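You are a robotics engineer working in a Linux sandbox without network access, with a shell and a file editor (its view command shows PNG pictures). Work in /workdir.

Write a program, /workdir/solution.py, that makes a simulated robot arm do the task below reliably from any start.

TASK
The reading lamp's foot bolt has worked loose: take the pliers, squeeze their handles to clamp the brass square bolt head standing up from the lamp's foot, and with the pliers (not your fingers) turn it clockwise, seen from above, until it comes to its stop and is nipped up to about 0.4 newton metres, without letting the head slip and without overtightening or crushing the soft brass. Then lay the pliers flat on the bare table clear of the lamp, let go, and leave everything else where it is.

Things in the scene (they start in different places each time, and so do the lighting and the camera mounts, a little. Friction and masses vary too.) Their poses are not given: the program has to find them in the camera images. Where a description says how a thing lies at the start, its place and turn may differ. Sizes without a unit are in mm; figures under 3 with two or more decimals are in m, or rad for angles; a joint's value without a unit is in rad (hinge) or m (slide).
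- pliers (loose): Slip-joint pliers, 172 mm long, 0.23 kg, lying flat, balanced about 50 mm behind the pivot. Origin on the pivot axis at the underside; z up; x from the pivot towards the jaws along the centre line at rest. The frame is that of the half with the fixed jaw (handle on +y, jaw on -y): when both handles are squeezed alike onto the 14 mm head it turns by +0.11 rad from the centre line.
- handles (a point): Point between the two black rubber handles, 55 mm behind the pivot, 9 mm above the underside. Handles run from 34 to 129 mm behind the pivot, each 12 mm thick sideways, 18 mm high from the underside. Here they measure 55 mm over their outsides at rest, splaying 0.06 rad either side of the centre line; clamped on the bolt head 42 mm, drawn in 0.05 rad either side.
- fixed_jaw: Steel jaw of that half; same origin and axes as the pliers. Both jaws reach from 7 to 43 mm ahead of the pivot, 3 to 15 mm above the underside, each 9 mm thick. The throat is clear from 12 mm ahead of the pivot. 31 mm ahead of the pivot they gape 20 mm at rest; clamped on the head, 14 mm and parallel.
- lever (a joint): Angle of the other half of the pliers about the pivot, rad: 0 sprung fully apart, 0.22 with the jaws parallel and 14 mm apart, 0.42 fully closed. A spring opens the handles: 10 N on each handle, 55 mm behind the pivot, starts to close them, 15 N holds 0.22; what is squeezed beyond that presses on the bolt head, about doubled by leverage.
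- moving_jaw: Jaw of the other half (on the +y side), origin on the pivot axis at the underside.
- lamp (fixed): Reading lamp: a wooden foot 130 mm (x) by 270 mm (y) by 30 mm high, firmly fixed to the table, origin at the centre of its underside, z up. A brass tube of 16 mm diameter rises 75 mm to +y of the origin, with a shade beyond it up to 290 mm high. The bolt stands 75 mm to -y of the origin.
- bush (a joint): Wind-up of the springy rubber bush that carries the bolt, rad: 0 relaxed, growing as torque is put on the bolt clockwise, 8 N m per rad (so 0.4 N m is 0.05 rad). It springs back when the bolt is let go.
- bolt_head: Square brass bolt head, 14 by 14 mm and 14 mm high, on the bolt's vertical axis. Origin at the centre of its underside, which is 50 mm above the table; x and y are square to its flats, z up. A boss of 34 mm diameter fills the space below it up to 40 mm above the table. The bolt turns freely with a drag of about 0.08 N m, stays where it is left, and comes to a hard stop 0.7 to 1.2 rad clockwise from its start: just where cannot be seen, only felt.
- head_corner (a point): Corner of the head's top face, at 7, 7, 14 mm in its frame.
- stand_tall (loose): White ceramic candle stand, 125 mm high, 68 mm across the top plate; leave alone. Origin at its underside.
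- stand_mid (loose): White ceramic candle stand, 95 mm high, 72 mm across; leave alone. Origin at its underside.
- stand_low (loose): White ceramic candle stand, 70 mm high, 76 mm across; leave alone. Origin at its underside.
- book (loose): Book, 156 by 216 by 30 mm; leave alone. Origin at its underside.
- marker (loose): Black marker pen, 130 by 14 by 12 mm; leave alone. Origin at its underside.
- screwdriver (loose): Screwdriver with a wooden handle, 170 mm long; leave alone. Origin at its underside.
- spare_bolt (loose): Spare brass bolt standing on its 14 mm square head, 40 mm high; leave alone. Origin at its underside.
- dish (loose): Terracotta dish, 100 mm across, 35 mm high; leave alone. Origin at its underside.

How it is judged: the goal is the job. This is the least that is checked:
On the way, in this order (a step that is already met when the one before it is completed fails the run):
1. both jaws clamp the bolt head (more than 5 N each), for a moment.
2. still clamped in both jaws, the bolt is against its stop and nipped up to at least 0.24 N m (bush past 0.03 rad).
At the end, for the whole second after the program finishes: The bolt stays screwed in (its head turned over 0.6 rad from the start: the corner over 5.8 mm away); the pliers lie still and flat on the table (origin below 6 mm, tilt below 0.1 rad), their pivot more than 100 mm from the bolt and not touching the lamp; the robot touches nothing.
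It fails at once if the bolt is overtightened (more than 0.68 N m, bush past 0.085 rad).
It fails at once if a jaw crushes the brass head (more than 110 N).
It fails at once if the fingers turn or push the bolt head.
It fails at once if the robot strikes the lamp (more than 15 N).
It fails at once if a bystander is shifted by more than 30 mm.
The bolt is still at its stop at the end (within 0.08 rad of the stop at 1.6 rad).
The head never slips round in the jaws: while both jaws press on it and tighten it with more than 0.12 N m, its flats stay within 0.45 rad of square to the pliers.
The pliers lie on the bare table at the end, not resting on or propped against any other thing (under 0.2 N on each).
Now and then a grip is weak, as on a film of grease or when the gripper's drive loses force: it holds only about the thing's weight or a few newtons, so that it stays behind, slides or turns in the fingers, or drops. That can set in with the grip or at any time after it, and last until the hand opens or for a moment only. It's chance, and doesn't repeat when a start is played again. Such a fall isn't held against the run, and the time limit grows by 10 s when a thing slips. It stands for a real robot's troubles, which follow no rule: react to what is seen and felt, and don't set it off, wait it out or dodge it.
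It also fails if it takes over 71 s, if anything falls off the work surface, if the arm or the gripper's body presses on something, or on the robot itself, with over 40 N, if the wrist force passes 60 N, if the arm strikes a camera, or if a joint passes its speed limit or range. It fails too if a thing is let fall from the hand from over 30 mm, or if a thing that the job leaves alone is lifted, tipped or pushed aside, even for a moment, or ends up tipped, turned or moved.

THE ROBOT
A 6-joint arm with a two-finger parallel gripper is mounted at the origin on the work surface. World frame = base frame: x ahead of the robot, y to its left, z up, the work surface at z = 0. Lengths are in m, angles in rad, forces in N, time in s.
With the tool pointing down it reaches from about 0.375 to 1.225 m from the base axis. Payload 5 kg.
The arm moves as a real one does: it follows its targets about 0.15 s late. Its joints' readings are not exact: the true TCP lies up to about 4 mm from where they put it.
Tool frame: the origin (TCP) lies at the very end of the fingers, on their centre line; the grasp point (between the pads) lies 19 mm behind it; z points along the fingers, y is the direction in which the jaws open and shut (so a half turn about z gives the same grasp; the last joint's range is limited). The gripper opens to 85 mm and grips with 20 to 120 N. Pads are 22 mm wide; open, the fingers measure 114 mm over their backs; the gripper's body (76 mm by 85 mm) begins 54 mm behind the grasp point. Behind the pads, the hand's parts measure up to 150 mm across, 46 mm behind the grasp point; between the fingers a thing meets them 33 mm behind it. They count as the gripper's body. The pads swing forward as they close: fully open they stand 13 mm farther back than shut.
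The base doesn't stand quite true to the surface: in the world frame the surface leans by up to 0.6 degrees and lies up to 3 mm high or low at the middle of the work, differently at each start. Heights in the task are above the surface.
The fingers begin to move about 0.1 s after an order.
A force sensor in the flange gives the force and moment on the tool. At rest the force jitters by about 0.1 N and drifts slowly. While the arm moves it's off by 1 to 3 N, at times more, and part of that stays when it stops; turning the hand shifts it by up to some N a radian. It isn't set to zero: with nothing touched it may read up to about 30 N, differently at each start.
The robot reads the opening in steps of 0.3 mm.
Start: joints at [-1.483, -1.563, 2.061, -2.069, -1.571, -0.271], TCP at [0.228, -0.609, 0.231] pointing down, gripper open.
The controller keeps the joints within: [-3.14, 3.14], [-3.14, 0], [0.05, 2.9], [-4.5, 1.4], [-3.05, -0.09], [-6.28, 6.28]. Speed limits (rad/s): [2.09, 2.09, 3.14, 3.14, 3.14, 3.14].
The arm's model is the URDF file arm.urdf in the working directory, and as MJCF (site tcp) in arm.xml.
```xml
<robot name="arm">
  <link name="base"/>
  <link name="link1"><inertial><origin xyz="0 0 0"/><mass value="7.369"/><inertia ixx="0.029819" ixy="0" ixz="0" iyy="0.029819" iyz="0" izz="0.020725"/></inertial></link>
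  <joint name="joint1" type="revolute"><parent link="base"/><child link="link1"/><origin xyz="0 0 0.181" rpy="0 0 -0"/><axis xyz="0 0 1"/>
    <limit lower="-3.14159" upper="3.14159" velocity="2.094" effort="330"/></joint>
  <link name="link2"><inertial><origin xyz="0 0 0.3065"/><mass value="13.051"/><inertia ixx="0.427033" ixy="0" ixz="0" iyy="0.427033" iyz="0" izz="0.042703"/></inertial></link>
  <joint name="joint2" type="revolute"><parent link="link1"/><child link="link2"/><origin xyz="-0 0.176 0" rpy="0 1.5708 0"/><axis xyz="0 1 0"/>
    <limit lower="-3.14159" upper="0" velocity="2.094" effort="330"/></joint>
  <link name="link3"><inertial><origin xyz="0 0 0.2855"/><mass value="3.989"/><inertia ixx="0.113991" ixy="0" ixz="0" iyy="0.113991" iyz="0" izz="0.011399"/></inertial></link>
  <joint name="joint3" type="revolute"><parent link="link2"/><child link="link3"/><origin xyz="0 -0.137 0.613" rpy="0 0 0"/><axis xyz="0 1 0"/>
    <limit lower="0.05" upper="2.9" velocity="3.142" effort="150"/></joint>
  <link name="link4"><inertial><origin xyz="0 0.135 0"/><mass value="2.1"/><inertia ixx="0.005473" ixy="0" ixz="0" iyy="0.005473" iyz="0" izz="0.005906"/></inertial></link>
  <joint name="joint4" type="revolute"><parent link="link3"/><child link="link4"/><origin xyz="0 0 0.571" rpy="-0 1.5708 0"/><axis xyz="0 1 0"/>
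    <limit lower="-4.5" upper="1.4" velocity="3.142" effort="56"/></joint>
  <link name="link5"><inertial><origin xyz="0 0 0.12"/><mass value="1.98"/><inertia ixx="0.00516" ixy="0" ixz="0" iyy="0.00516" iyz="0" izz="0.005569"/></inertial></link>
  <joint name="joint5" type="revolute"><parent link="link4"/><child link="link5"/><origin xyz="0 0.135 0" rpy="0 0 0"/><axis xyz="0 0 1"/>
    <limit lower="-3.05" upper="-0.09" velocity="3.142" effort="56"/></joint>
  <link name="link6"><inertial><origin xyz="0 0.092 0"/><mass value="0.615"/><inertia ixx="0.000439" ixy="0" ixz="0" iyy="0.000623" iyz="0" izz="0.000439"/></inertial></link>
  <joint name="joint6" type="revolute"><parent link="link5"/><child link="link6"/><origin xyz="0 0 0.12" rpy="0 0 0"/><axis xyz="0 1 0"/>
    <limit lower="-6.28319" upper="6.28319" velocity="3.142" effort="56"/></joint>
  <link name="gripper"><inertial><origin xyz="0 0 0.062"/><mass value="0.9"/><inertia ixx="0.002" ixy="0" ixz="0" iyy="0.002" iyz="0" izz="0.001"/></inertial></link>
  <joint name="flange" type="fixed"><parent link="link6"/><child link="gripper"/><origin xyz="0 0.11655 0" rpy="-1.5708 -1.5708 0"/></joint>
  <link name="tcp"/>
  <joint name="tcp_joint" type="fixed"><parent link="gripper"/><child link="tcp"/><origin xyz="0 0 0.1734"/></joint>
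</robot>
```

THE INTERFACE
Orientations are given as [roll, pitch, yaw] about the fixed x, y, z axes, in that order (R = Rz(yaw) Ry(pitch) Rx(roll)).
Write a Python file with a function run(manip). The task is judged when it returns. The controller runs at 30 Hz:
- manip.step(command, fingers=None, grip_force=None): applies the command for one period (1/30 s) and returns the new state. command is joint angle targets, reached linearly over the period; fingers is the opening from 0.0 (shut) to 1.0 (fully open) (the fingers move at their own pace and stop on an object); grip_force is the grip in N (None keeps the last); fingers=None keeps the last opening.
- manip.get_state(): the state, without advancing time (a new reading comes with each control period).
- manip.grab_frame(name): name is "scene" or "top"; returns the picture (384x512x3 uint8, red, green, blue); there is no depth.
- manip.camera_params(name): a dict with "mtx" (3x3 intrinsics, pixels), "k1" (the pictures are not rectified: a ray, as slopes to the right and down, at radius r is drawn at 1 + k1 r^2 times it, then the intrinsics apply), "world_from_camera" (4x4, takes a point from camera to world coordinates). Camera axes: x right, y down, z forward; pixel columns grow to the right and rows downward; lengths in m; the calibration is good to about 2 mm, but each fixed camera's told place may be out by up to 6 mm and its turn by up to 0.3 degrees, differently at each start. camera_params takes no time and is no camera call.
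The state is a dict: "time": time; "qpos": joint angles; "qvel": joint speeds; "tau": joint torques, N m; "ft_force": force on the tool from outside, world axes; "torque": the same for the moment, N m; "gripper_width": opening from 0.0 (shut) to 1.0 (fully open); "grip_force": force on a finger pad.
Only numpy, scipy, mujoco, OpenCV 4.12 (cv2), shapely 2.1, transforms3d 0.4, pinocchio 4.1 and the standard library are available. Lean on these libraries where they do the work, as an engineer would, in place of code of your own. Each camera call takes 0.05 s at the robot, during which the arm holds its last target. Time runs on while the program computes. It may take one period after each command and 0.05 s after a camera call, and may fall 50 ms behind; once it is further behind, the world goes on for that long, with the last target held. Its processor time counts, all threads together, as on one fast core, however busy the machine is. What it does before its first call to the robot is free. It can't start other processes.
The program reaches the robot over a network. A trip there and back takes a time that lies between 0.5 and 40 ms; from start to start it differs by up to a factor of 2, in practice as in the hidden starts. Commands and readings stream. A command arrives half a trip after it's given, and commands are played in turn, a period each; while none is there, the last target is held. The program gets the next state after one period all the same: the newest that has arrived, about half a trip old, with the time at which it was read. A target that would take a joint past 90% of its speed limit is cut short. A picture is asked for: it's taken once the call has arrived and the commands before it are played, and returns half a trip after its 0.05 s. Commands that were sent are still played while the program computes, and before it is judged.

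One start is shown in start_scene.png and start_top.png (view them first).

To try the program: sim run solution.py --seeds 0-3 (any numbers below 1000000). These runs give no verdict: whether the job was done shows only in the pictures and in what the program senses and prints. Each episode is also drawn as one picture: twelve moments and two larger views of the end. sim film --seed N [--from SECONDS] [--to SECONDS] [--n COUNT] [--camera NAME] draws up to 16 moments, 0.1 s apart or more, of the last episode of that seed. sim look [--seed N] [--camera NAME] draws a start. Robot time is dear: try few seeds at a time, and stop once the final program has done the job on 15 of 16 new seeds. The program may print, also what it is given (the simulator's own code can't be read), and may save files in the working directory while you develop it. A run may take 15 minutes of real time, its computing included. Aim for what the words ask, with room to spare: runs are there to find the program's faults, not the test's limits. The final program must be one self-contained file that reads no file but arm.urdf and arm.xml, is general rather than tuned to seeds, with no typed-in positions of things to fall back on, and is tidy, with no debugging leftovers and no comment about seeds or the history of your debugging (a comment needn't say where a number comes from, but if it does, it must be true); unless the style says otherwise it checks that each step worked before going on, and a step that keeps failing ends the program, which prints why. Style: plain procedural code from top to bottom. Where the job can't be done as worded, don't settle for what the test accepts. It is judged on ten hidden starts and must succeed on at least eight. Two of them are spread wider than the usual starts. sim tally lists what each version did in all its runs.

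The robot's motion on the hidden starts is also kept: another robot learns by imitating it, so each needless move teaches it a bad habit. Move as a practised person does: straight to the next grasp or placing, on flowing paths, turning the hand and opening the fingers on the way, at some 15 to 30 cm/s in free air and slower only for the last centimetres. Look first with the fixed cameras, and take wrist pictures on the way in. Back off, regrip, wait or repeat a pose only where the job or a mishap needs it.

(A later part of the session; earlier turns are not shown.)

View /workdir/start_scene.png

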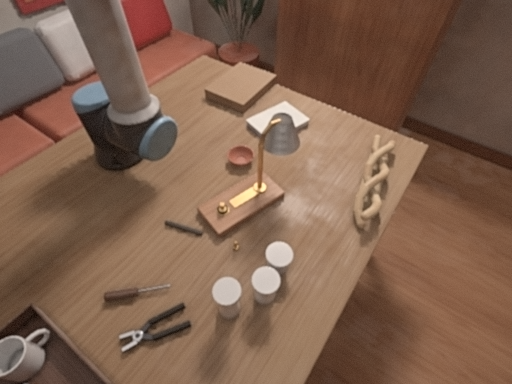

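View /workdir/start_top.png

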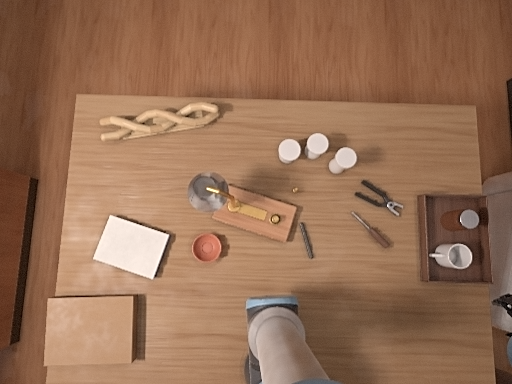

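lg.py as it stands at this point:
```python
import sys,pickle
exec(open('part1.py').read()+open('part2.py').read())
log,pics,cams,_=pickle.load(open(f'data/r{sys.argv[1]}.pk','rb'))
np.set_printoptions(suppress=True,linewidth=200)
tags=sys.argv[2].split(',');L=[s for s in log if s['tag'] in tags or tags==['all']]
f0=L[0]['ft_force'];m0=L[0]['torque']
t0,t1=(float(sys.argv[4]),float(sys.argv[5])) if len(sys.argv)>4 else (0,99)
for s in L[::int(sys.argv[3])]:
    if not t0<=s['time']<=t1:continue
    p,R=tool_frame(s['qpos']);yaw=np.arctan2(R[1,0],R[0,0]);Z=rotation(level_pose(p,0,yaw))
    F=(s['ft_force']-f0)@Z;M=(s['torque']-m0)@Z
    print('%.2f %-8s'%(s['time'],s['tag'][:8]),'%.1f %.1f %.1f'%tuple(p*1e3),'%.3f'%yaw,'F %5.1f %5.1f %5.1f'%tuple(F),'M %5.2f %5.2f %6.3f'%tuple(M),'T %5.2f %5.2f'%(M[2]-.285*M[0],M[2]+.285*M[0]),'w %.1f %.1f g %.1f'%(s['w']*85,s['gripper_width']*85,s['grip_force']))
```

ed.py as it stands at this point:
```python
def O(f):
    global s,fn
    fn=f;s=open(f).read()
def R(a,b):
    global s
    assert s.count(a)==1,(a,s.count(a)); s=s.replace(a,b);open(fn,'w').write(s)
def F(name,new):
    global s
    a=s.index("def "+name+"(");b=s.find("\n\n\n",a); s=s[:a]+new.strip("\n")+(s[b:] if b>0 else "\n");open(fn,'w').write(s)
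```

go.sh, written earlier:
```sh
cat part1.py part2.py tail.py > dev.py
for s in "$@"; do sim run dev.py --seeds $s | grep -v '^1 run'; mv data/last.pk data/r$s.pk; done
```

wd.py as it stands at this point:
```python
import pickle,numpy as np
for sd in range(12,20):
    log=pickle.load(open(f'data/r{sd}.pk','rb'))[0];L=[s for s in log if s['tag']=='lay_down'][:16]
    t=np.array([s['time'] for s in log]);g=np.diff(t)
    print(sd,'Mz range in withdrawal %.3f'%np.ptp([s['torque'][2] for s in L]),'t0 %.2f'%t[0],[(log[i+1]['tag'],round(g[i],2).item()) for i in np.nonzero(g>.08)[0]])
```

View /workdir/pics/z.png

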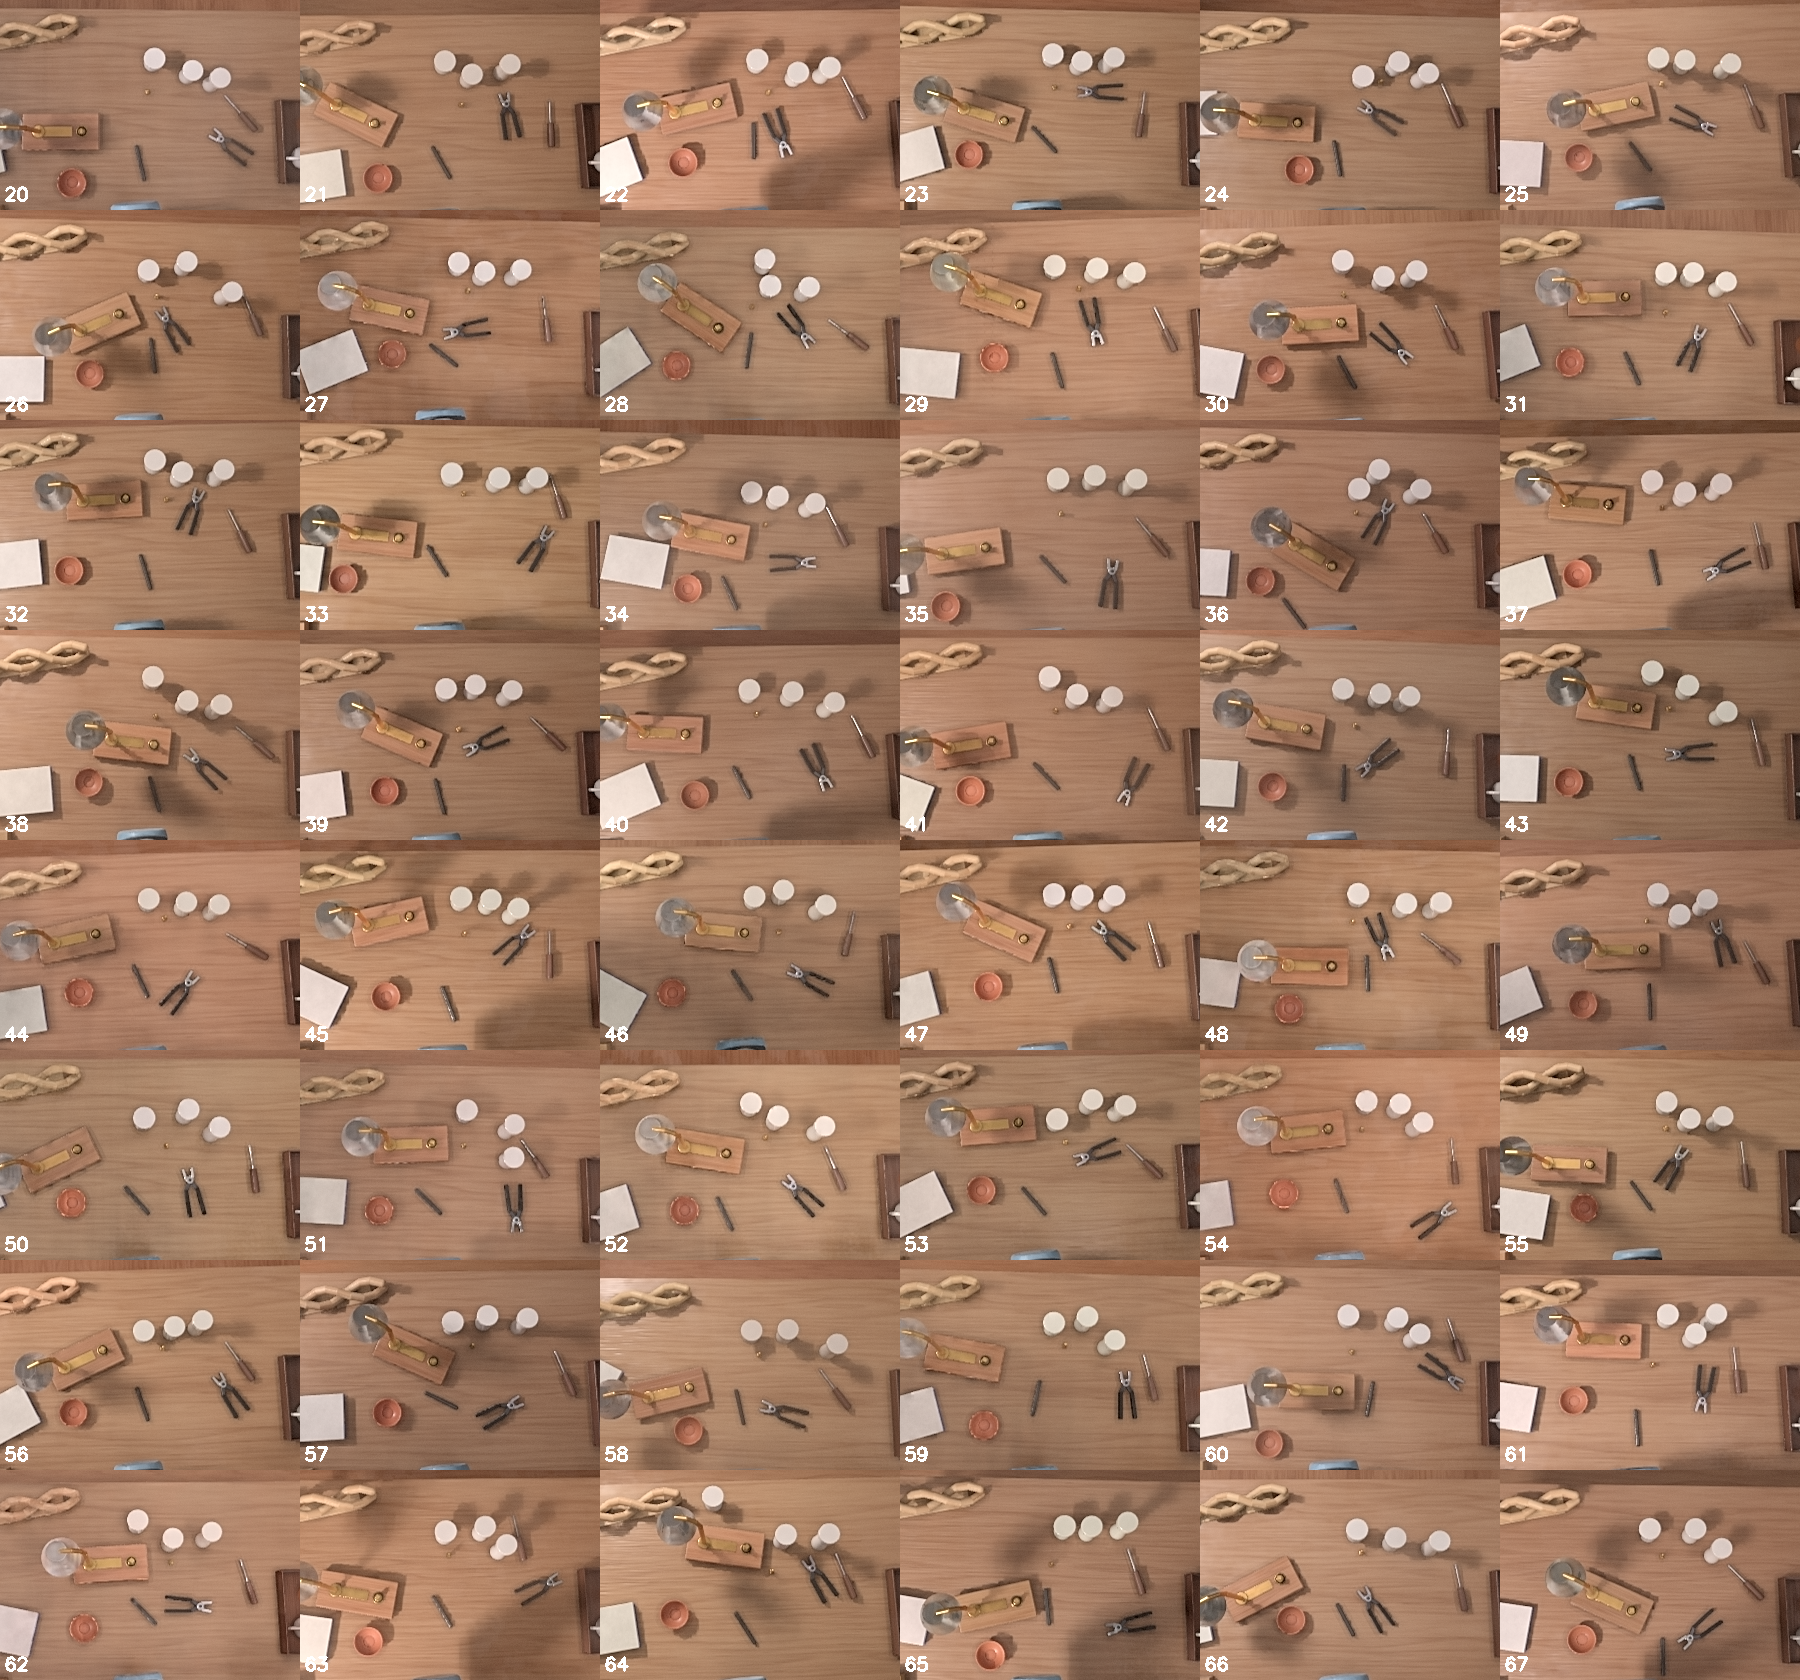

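```bash
cd /workdir; bash go.sh 23 36 49 53 56 60 64 | grep -v -e printed -e 'stroke \[(inf'
```

```text
seed 23: stopped at 4.21 s: the arm or the gripper's body pressed on something with over 40 N (gripper body on stand_tall_c3) (4.21 s, 0.89 s of it while the program computed)
  peaks (forces smoothed over 0.04 s; joint_speed as a share of its limit): {'wrist_N': 57.13, 'joint_speed': 0.24}
    lamp [ 0.5149  0.1326  0.      0.      0.     -0.2799] head -0.5396106050209204
    pliers [ 6.3010e-01 -1.7440e-01 -1.5000e-03  0.0000e+00  0.0000e+00  1.5879e+00] 0.9150820970535278 0.8126872876920188
    grasp [-0.04752  0.       0.00254  0.      -0.06     0.     ] 0.085
seed 23 drawn, picture: /workdir/pics/film_45_23.png
seed 36: ran (21.35 s, 1.15 s of it while the program computed)
  peaks (forces smoothed over 0.04 s; joint_speed as a share of its limit): {'wrist_N': 13.15, 'joint_speed': 0.33}
    lamp [ 0.4412  0.0146  0.      0.      0.     -0.5191] head -0.7682857418752068
    pliers [ 0.6434 -0.1793  0.0021  0.      0.     -0.4827] 0.704497754573822 0.7587083291742938
    grasp [-0.048  0.     0.002  0.     0.     0.   ] 0.085
    seen [ 0.0014  0.0008  0.      0.      0.0002 -0.017 ] 0.6642770494406702
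    shift [-0.0002 -0.0004 -0.    ] 0.04019683840749414 45.27579001151025
    turned 0.9366223872311799 wind 0.05178983367262813 end -1.7049081291063866 drift 0.06551037692540673 0.04019683840749414 46.019123126752675
    rel [ 0.41  0.43  0.42  0.29  0.01  0.02 -0.    0.    0.01 -0.    0.  ]
    Bolt turned 0.94 rad; torque at the stop 0.42 N m.
    touch 0.0004510502304512056 [ 0.428 -0.189  0.     0.     0.    -0.653]
    laid [-0.0021 -0.0007 -0.0001  0.      0.      0.0169] 0.7211389988147461 0.039953496
    Done: the pliers lie flat on the bare table.
seed 36 drawn, picture: /workdir/pics/film_46_36.png
seed 49: ran (20.43 s, 1.17 s of it while the program computed)
  peaks (forces smoothed over 0.04 s; joint_speed as a share of its limit): {'wrist_N': 10.55, 'joint_speed': 0.27}
    lamp [0.5744 0.0047 0.     0.     0.     0.0101] head -0.5265465997478733
    pliers [ 0.6388 -0.2688 -0.0068  0.      0.      0.2319] 0.6938681602478027 0.7917395360510664
    grasp [-0.048  0.     0.002  0.     0.     0.   ] 0.085
    seen [ 0.0033  0.0019 -0.0048  0.      0.0008 -0.0104] 0.7922526539002283
    shift [-0.0003 -0.0004 -0.    ] 0.0399440281030445 45.326087940484285
    turned 1.0554010576686814 wind 0.05597044729278655 end -1.5819476574165547 drift -0.2942964228070506 0.0399440281030445 45.583896471653134
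    rel [ 0.44  0.42  0.39  0.24  0.01  0.02  0.03  0.01  0.02 -0.01  0.  ]
    Bolt turned 1.06 rad; torque at the stop 0.42 N m.
    touch 0.0007700614131534275 [ 0.508 -0.13   0.     0.     0.    -0.001]
    laid [-0.0016  0.0004 -0.0022  0.      0.     -0.0024] 0.7243892876680489 0.035
    Done: the pliers lie flat on the bare table.
seed 49 drawn, picture: /workdir/pics/film_47_49.png
seed 53: ran (20.74 s, 1.14 s of it while the program computed)
  peaks (forces smoothed over 0.04 s; joint_speed as a share of its limit): {'wrist_N': 10.04, 'joint_speed': 0.63}
    lamp [0.687  0.0619 0.     0.     0.     0.0676] head -0.9329885072545123
    pliers [ 5.6220e-01 -1.7810e-01  5.0000e-04  0.0000e+00  0.0000e+00  1.8932e+00] 0.8024716973304749 0.8200273878361019
    grasp [-0.04704  0.       0.00308  0.      -0.12     0.     ] 0.085
    seen [-0.0004  0.003  -0.0006  0.     -0.001  -0.0018] 0.8758272977865699
    shift [-0.0003 -0.0008  0.0001] 0.04044964871194379 45.387351270765066
    turned 0.8715785798620477 wind 0.06312393398610094 end -1.80456708711656 drift -0.40106558231518047 0.04044964871194379 46.87358188064536
    rel [ 0.39  0.44  0.42  0.4   0.03 -0.03 -0.01 -0.    0.01  0.01  0.  ]
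    Bolt turned 0.87 rad; torque at the stop 0.41 N m.
    touch -0.0008654492052530159 [ 0.551  0.117  0.     0.     0.    -4.949]
    laid [-0.0003  0.0022  0.0002 -0.     -0.      0.0107] 0.8303553199381515 0.035
    Done: the pliers lie flat on the bare table.
seed 53 drawn, picture: /workdir/pics/film_48_53.png
seed 56: ran (20.72 s, 1.11 s of it while the program computed)
  peaks (forces smoothed over 0.04 s; joint_speed as a share of its limit): {'wrist_N': 20.1, 'joint_speed': 0.42}
    lamp [0.6421 0.1278 0.     0.     0.     0.4178] head -0.8036195759182055
    pliers [ 5.083e-01 -3.026e-01 -2.000e-04  0.000e+00  0.000e+00  5.536e-01] 0.8244747519493103 0.7982494843261965
    grasp [-0.04752  0.       0.00254  0.      -0.06     0.     ] 0.085
    seen [-0.0014 -0.005   0.0026  0.      0.0045 -0.016 ] 0.8142217525806187
    shift [-0.0003 -0.0002  0.    ] 0.04095526932084309 45.27475433089421
    turned 0.7882744575898473 wind 0.06392178685923966 end -1.591894033508053 drift -0.006339626364588967 0.04095526932084309 47.49117004196705
    rel [0.4  0.4  0.39 0.16 0.   0.03 0.04 0.02 0.02 0.03 0.  ]
    Bolt turned 0.79 rad; torque at the stop 0.38 N m.
    touch -0.00293172116708289 [ 0.464  0.099  0.     0.     0.    -5.887]
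    laid [ 0.001  -0.0025  0.0013  0.      0.     -0.0223] 0.8114448125630596 0.043937996
    Done: the pliers lie flat on the bare table.
seed 56 drawn, picture: /workdir/pics/film_49_56.png
seed 60: ran (22.57 s, 1.17 s of it while the program computed)
  peaks (forces smoothed over 0.04 s; joint_speed as a share of its limit): {'wrist_N': 10.67, 'joint_speed': 0.48}
    lamp [ 0.4868  0.0033  0.      0.      0.     -0.0071] head -0.8277179375280466
    pliers [ 5.3640e-01 -4.0560e-01  1.0000e-04  0.0000e+00  0.0000e+00 -2.1802e+00] 0.6881961226463318 0.7840085243239285
    grasp [-0.048  0.     0.002  0.     0.     0.   ] 0.085
    seen [ 0.007  -0.001  -0.0016 -0.     -0.0024  0.0112] 0.7510230576601561
    shift [-0.0002  0.0002  0.    ] 0.0399440281030445 45.35384641494602
    turned 1.1474214035316792 wind 0.05677671916114391 end -1.9751393410597258 drift 0.06440402943791511 0.0399440281030445 45.97638135638135
    rel [ 0.33  0.37  0.34  0.37 -0.01 -0.01  0.02  0.06  0.05  0.05  0.  ]
    Bolt turned 1.15 rad; torque at the stop 0.31 N m.
    touch -0.0014237927231121497 [ 0.414 -0.219  0.     0.     0.    -0.411]
    laid [ 0.0016  0.0031  0.001  -0.     -0.      0.0502] 0.648458438839213 0.059922494
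    Done: the pliers lie flat on the bare table.
seed 60 drawn, picture: /workdir/pics/film_50_60.png
seed 64: ran (20.26 s, 1.18 s of it while the program computed)
  peaks (forces smoothed over 0.04 s; joint_speed as a share of its limit): {'wrist_N': 16.01, 'joint_speed': 0.39}
    lamp [ 0.6855 -0.0169  0.      0.      0.     -0.1589] head -0.7457543269495416
    pliers [ 0.6128 -0.2468  0.0018  0.      0.      0.5156] 0.6746231913566589 0.7506539921178275
    grasp [-0.04752  0.       0.00254  0.      -0.06     0.     ] 0.085
    seen [ 0.0002 -0.0011  0.0008  0.     -0.0023 -0.0192] 0.7277579277822104
    shift [-0.0003 -0.0003  0.    ] 0.04044964871194379 45.334266064937765
    turned 0.8788275676941222 wind 0.059404987758606254 end -1.6245818946436636 drift -0.10253086842988313 0.04044964871194379 46.37744308914989
    rel [ 0.39  0.4   0.38  0.2  -0.02  0.03  0.02  0.01 -0.02 -0.02  0.  ]
    Bolt turned 0.88 rad; torque at the stop 0.40 N m.
    touch -0.00041542753757591293 [ 0.548  0.104  0.     0.     0.    -6.196]
    laid [-0.0027 -0.0022 -0.0007  0.      0.      0.0002] 0.6932420863822591 0.03
    Done: the pliers lie flat on the bare table.
seed 64 drawn, picture: /workdir/pics/film_51_64.png
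```

```bash
cd /workdir; cat > st.py <<'E'
import sys,pickle,io,contextlib,glob
exec(open('part1.py').read()+open('part2.py').read())
np.set_printoptions(suppress=True,linewidth=200,precision=3)
def sv(sd):
    log,pics,cams,dbg=pickle.load(open(f'data/r{sd}.pk','rb'));it=iter(pics)
    robot=SimpleNamespace(manip=SimpleNamespace(camera_params=lambda n:cams[n],grab_frame=lambda n:next(it)[1]))
    with contextlib.redirect_stdout(io.StringIO()):return survey(robot)
if __name__=='__main__':
  for sd in (23,6,60,64,49):
    scene,pl=sv(sd);st=find_stands(scene.views);print(sd,np.c_[st,((st-shifted(pl,-GRASP_BACK)[:3])@rotation(pl))[:,:2]])
E
OMP_NUM_THREADS=1 python3 st.py; python3 lg.py 23 all 1 | tail -5; sim film --seed 23 --from 3.7 --to 4.2 --n 4 --camera scene
```

View /workdir/pics/film_45_23.png

```text
23 [[ 0.51  -0.62   0.125 -0.395  0.128]
 [ 0.73  -0.24   0.125 -0.019 -0.099]
 [ 0.725 -0.135  0.095  0.086 -0.096]
 [ 0.755 -0.045  0.095  0.175 -0.127]]
6 [[ 0.52  -0.62   0.125  0.352 -0.084]
 [ 0.755 -0.27   0.125 -0.025  0.105]
 [ 0.745 -0.145  0.095 -0.148  0.08 ]
 [ 0.86   0.015  0.07  -0.321  0.174]]
60 [[ 0.52  -0.62   0.125  0.233  0.109]
 [ 0.675 -0.26   0.125 -0.151  0.03 ]
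 [ 0.74  -0.2    0.095 -0.237  0.049]
 [ 0.755 -0.035  0.095 -0.381 -0.033]]
64 [[ 0.705 -0.28   0.125  0.112 -0.074]
 [ 0.52  -0.62   0.125 -0.217 -0.279]
 [ 0.715 -0.145  0.095  0.187  0.038]
 [ 0.865  0.095  0.07   0.436  0.173]]
49 [[ 0.515 -0.62   0.125 -0.153 -0.313]
 [ 0.685 -0.12   0.095  0.127  0.134]
 [ 0.73  -0.21   0.125  0.15   0.036]
 [ 0.765 -0.05   0.07   0.221  0.184]
 [ 0.39  -0.62   0.095 -0.275 -0.285]]
4.03 pick_up  630.6 -223.0 116.9 -1.553 F   2.3  -0.3   2.2 M  0.06 -0.05 -0.220 T -0.24 -0.20 w 85.0 84.9 g 0.0
4.07 pick_up  630.9 -222.7 108.8 -1.553 F   2.7   0.1   1.5 M  0.06 -0.07 -0.233 T -0.25 -0.22 w 85.0 84.9 g 0.0
4.10 pick_up  631.1 -222.5 100.4 -1.553 F   1.6  -0.2   1.2 M  0.05 -0.05 -0.212 T -0.22 -0.20 w 85.0 84.9 g 0.0
4.13 pick_up  631.2 -222.4 91.8 -1.553 F   1.3   0.4   1.7 M  0.04 -0.09 -0.216 T -0.23 -0.20 w 85.0 84.9 g 0.0
4.17 pick_up  631.2 -222.3 83.0 -1.553 F   2.1   0.5   1.4 M  0.02 -0.09 -0.225 T -0.23 -0.22 w 85.0 84.9 g 0.0
picture: /workdir/pics/part_0_23.png
```

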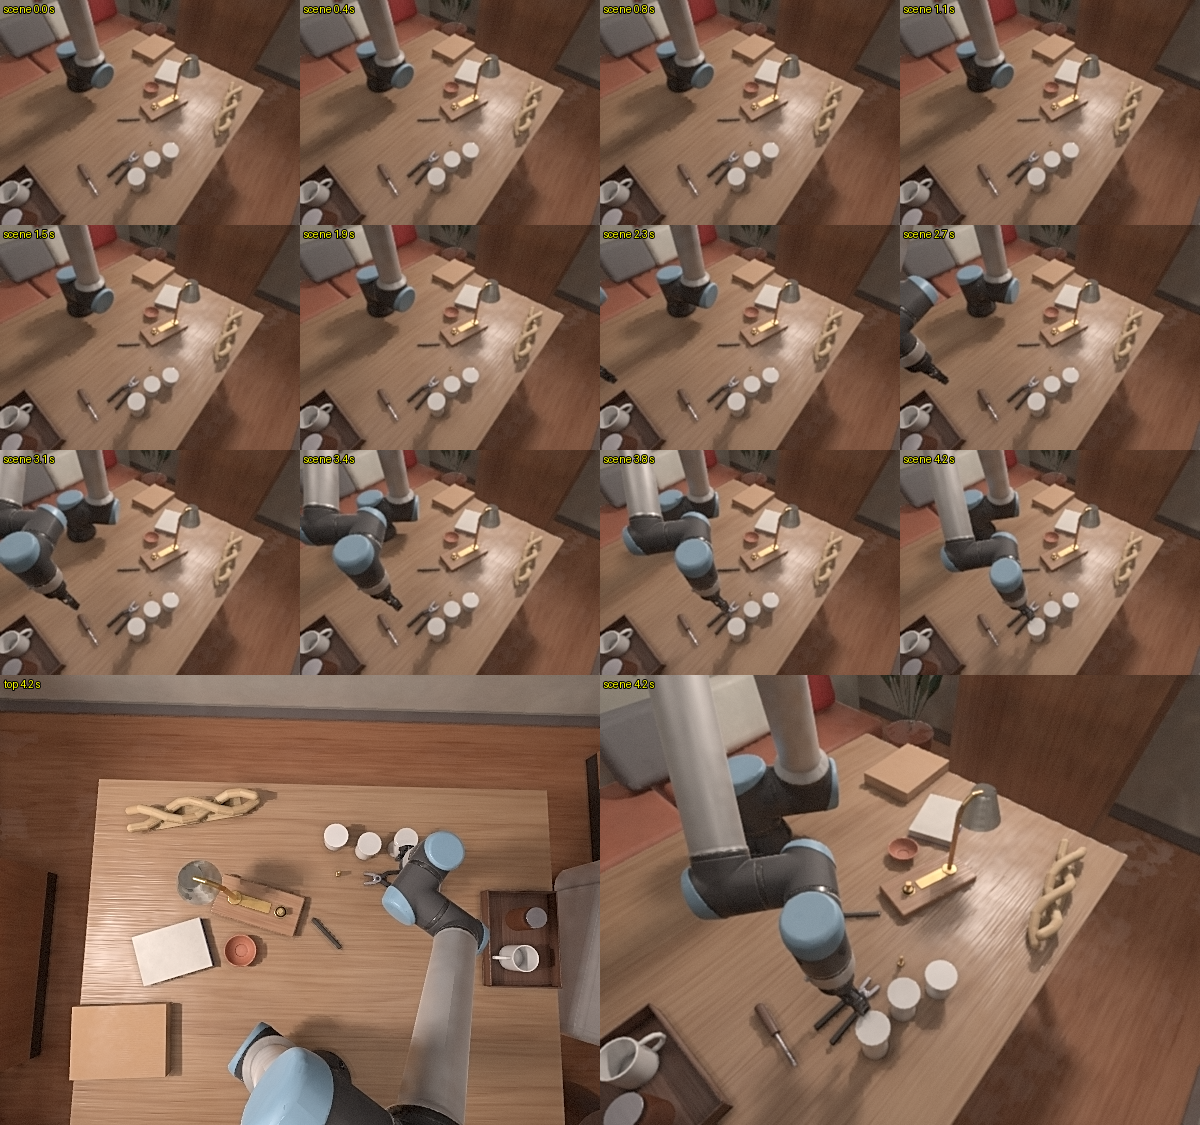

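```bash
cd /workdir; python3 - <<'E'
from ed import *
O('part2.py')
F("clearance",'''
def clearance(scene, solids):
    """Least level distance from the solids to the things that reach up to them; overlap is negative."""
    least = np.inf
    for solid in solids:
        points = np.linspace(*np.split(solid, 2), 12).reshape(-1, 3)
        for outline, height in scene.obstacles:
            low = points[points[:, 2] < height + 0.006, :2]
            if len(low) > 1:
                hull = shapely.linestrings(low).convex_hull
                least = min(least, hull.distance(outline) or -hull.intersection(outline).area ** 0.5)
    return least
''')
R("(shapely.Point(x, y).buffer(0.037), height) for x, y, height in stands]","(shapely.Point(x, y).buffer(0.037 if height > 0.1 else 0.040), height)\n                 for x, y, height in stands]")
F("choose_grasp",'''
def grasp_pose(back, lean):
    """The hand's pose in the pliers' frame, gripping some way behind the balance point."""
    return np.array([-GRASP_BACK - back - 0.008 * lean, 0, GRASP_HEIGHT + 0.009 * abs(lean), 0, lean, 0])


def choose_grasp(robot, scene, pliers):
    """How far behind the balance point to grip, the hand's lean, and its opening.

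    Wide open and at the balance point, leaning back enough to keep the jaws in sight,
    unless something is in the way of that.
    """
    options = []
    for lean in (0, -0.06, -0.12, -0.18, -0.24, -0.34, -0.45, 0.15, 0.3, 0.45):
        cost = 0.006 * abs(lean) + (0 if scene.tight else 0.006 * jaws_hidden(robot, scene, grasp_pose(0, lean)))
        options += [(cost + 0.2 * back, back, lean) for back in ((0, 0.01, 0.02, 0.035) if pliers[2] else (0,))]
    options += [(0.017 + 0.006 * abs(lean), END_GRIP, lean) for lean in (0, -0.2, -0.4, -0.6)]
    options = [(cost + 0.2 * (STROKE - opening), back, lean, opening)
               for cost, back, lean in options for opening in (STROKE, NARROW + SPLAY * back)]
    best, least = None, np.inf
    for cost, back, lean, opening in sorted(options):
        if cost >= least:
            break
        solids = hand_solids(compose(pliers, grasp_pose(back, lean)), opening)
        cost += max(0, 0.014 - clearance(scene, solids))
        if not pliers[2]:
            cost += 0.4 * max(0, 0.01 - room_at(scene, np.vstack([solids[0][:4], solids[1][:4]])).min())
        if cost < least:
            best, least = (back, lean, opening), cost
    return best
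''')
R('''    robot.grasp, robot.opening = choose_grasp(robot, scene, pliers)
    print("grasp", robot.grasp, robot.opening)  #DBG
    if not scene.tight:
''','''    back, lean, robot.opening = choose_grasp(robot, scene, pliers)
    robot.grasp, robot.holding_width, robot.balanced = grasp_pose(back, lean), HOLD + SPLAY * back, back < 0.025
    print("grasp", back, lean, robot.opening, clearance(scene, hand_solids(compose(pliers, robot.grasp), robot.opening)))  #DBG
    if clearance(scene, hand_solids(compose(pliers, robot.grasp), robot.opening)) < 0:
        return "there is no room for the hand around the pliers"
    if robot.balanced and not scene.tight:
''')
R("max(HOLD, robot.opening - (0.07 if robot.opening > 0.064 else 0.025) * DT)","max(robot.holding_width, robot.opening - (0.07 if robot.opening > 0.064 else 0.025) * DT)")
R("width(robot) < HOLD + 0.0007","width(robot) < robot.holding_width + 0.0007")
R('''    return robot.state["grip_force"] > 6 and width(robot) < HOLD + 0.0015''','''    """Whether the fingers press hard enough to start the pliers' spring closing."""
    spring = 0.55 / (0.011 - robot.grasp[0])
    return robot.state["grip_force"] > 0.6 * spring and width(robot) < robot.holding_width + 0.0015''')
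R("np.linspace(min(width(robot) + 0.003, HOLD), HOLD, 11)","np.linspace(min(width(robot) + 0.003, HOLD), robot.holding_width, 11)")
R("np.mean(readings[-3:], axis=0)","np.mean(readings[-4:], axis=0)")
R("[HOLD, 0.033]","[HOLD, 0.032]")
R("if width(robot) < 0.036:","if width(robot) < 0.035:")
R("not 0.036 < width","not 0.035 < width")
F("let_go",'''
def pull_clear(robot, scene, pliers):
    """Slides the pliers over the table by their handle ends, to where the hand has room."""
    def cost(shift):
        pose = pliers + shift
        hands = [hand_solids(compose(pose, grasp), STROKE) for grasp in (robot.grasp, grasp_pose(0, 0))]
        room = min(clearance(scene, hands[0] + hands[1]), room_around(scene, pose),
                   room_around(scene, pliers + shift / 2) + 0.01, room_at(scene, np.vstack(hands[0][:2])).min() + 0.01)
        return np.linalg.norm(shift) + 10 * max(0, 0.02 - room)

    shift = min((level_pose(way, 0.003, 0) for far in (0.035, 0.06) for way in disc(far)), key=cost)
    move(robot, [raised(robot.target, 0.003), robot.target + shift], 0.1)


def let_go(robot):
    robot.opening = max(robot.opening, robot.holding_width + 0.016)
    for _ in range(30):
        step(robot)
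        if width(robot) > robot.opening - 0.004:
            break
''')
F("run",'''
def use_pliers(robot, scene):
    """Tightens the bolt, taking a new bite where one fails.

    Returns what went wrong, and the goals that will draw the jaws off the head.
    """
    for _ in range(4):
        fault = take_aim(robot, scene)
        if fault:
            break
        fault = work_bolt(robot, scene)
        withdraw = [at_bolt(robot, scene, STAND_OFF)]
        if fault not in (MISSED, ASKEW, SLACK, CRAMPED) or dropped(robot):
            return fault, withdraw
        print(f"Taking a new bite: {fault}.")
        move(robot, withdraw, 0.1)
        if fault == ASKEW:
            scene.heading += np.pi / 4
        choose_stroke(scene, robot.grasp)
    return fault, []


def run(manip):
    state = manip.get_state()
    robot = SimpleNamespace(manip=manip, state=state, recent=[state], joints=np.array(state["qpos"]),
                            target=np.zeros(6), mount=np.diag([1.0, -1.0, -1.0]),
                            opening=STROKE, grip=LIGHT_GRIP)
    robot.target = robot.home = hand_pose(robot)
    found = survey(robot)
    if found is None:
        print("Stopped: could not find the lamp and the pliers in the pictures.")
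        return
    scene, pliers = found

    for _ in range(5):
        fault, withdraw = pick_up(robot, scene, pliers), []
        if not fault and not robot.balanced and not pliers[2]:
            pull_clear(robot, scene, pliers)
        elif not fault:
            if robot.balanced and not scene.tight:
                fault, withdraw = use_pliers(robot, scene)
            if not dropped(robot):
                lay_down(robot, scene, withdraw)
            if dropped(robot):
                fault = DROPPED
        if fault:
            print(f"Mishap: {fault}.")
        let_go(robot)

        pliers = look_below(robot, scene) if hand_pose(robot)[2] < 0.1 else None
        if pliers is None:
            pliers = look_again(robot, scene)
        if pliers is None:
            print("Stopped: lost sight of the pliers.")
            return
        if scene.tight:
            clear = room_around(scene, pliers) > 0.005 and np.linalg.norm(pliers[:2] - scene.bolt) > 0.115
            if clear and not pliers[2]:
                print("Done: the pliers lie flat on the bare table.")
                return
            fault = "the pliers do not lie flat and clear of the other things"
    print(f"Stopped after repeated tries: {fault or 'could not get at the pliers'}.")
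''')
O('part1.py')
R("20, 45","20, 50")
R("GRASP_HEIGHT =","END_GRIP = 0.065            # a grip on the handle ends lies this much farther back\nSPLAY = 0.12                # the handles' gain in width per length\nGRASP_HEIGHT =")
E
cat > st2.py <<'E'
from st import *
for f in sorted(glob.glob('data/r*.pk')):
    sd=f[6:-3];scene,pl=sv(sd);st=find_stands(scene.views)
    q=np.array([-1.483,-1.563,2.061,-2.069,-1.571,-.271]);robot=SimpleNamespace(joints=q,mount=np.diag([1.,-1,-1]))
    b,l,o=choose_grasp(robot,scene,pl)
    print(sd,np.sort(st[st[:,1]>-.6][:,2]),b,l,round(o,3),round(clearance(scene,hand_solids(compose(pl,grasp_pose(b,l)),o)),3))
E
OMP_NUM_THREADS=1 python3 st2.py; bash go.sh 23
```

```text
0 [0.07  0.095 0.125] 0 -0.18 0.085 0.108
1 [0.07  0.095 0.125 0.125] 0 -0.18 0.085 0.152
11 [0.095 0.095 0.125] 0 0 0.076 0.077
12 [0.095 0.095 0.125] 0 -0.06 0.085 0.128
13 [0.07  0.095 0.125] 0 -0.12 0.085 0.101
14 [0.095 0.095 0.125] 0 -0.12 0.085 0.224
15 [0.07  0.095 0.125] 0 -0.18 0.085 0.061
16 [0.07  0.095 0.125] 0 0 0.085 0.051
17 [0.07  0.095 0.125] 0 0 0.085 0.11
18 [0.07  0.095 0.125] 0 -0.18 0.085 0.134
19 [0.095 0.095 0.125] 0 -0.06 0.085 0.111
2 [0.07  0.095 0.125] 0 -0.12 0.085 0.019
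23 [0.095 0.095 0.125] 0.065 -0.4 0.085 0.017
3 [0.07  0.095 0.125] 0 -0.12 0.085 0.074
36 [0.07  0.095 0.125] 0 0 0.085 0.025
4 [0.07  0.095 0.125] 0 -0.06 0.085 0.081
49 [0.07  0.095 0.125] 0 0 0.085 0.073
5 [0.07  0.095 0.125] 0 -0.06 0.085 0.103
53 [0.07  0.095 0.125] 0 -0.12 0.085 0.056
56 [0.07  0.095 0.125] 0 -0.06 0.085 0.183
6 [0.07  0.095 0.125] 0 0.45 0.076 0.01
60 [0.095 0.095 0.125] 0 0 0.085 0.072
64 [0.07  0.095 0.125] 0 -0.06 0.085 0.056
7 [0.07  0.095 0.125] 0 -0.18 0.085 0.088
9 [0.07  0.095 0.125] 0 -0.06 0.085 0.077
seed 23: ran (27.03 s, 1.27 s of it while the program computed)
  peaks (forces smoothed over 0.04 s; joint_speed as a share of its limit): {'wrist_N': 14.22, 'joint_speed': 0.33}
  printed:
    lamp [ 0.5149  0.1326  0.      0.      0.     -0.2799] head -0.5396106050209204
    pliers [ 6.3010e-01 -1.7440e-01 -1.5000e-03  0.0000e+00  0.0000e+00  1.5879e+00] 0.9150820970535278 0.8126872876920188
    grasp 0.065 -0.4 0.085 0.016833614064583082
    laid [-0.0002 -0.0013 -0.0055 -0.      0.     -0.0232] 0.7964509092782045 0.0649225
    grasp 0 -0.06 0.085 0.020536870880465127
    stroke [(inf, np.float64(0.7512565056745695), inf)]
    seen [ 0.0001  0.0025  0.0008  0.      0.0007 -0.0184] 0.8299969082212898
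    shift [-0.0003 -0.0003  0.0001] 0.0399440281030445 50.320951929024886
    turned 1.2045486805848835 wind 0.049365860632359926 end -1.744159285605804 drift -0.36933836178754653 0.0399440281030445 50.574736380949616
    rel [ 0.4   0.4   0.4   0.37  0.07  0.    0.01 -0.01 -0.    0.01  0.  ]
    Bolt turned 1.20 rad; torque at the stop 0.40 N m.
    touch -0.0014450008540192174 [ 0.593 -0.121  0.     0.     0.    -6.736]
    laid [-0.0031 -0.0013 -0.0009 -0.     -0.      0.0422] 0.7507670465052766 0.031984497
    Done: the pliers lie flat on the bare table.
seed 23 drawn, picture: /workdir/pics/film_52_23.png
```

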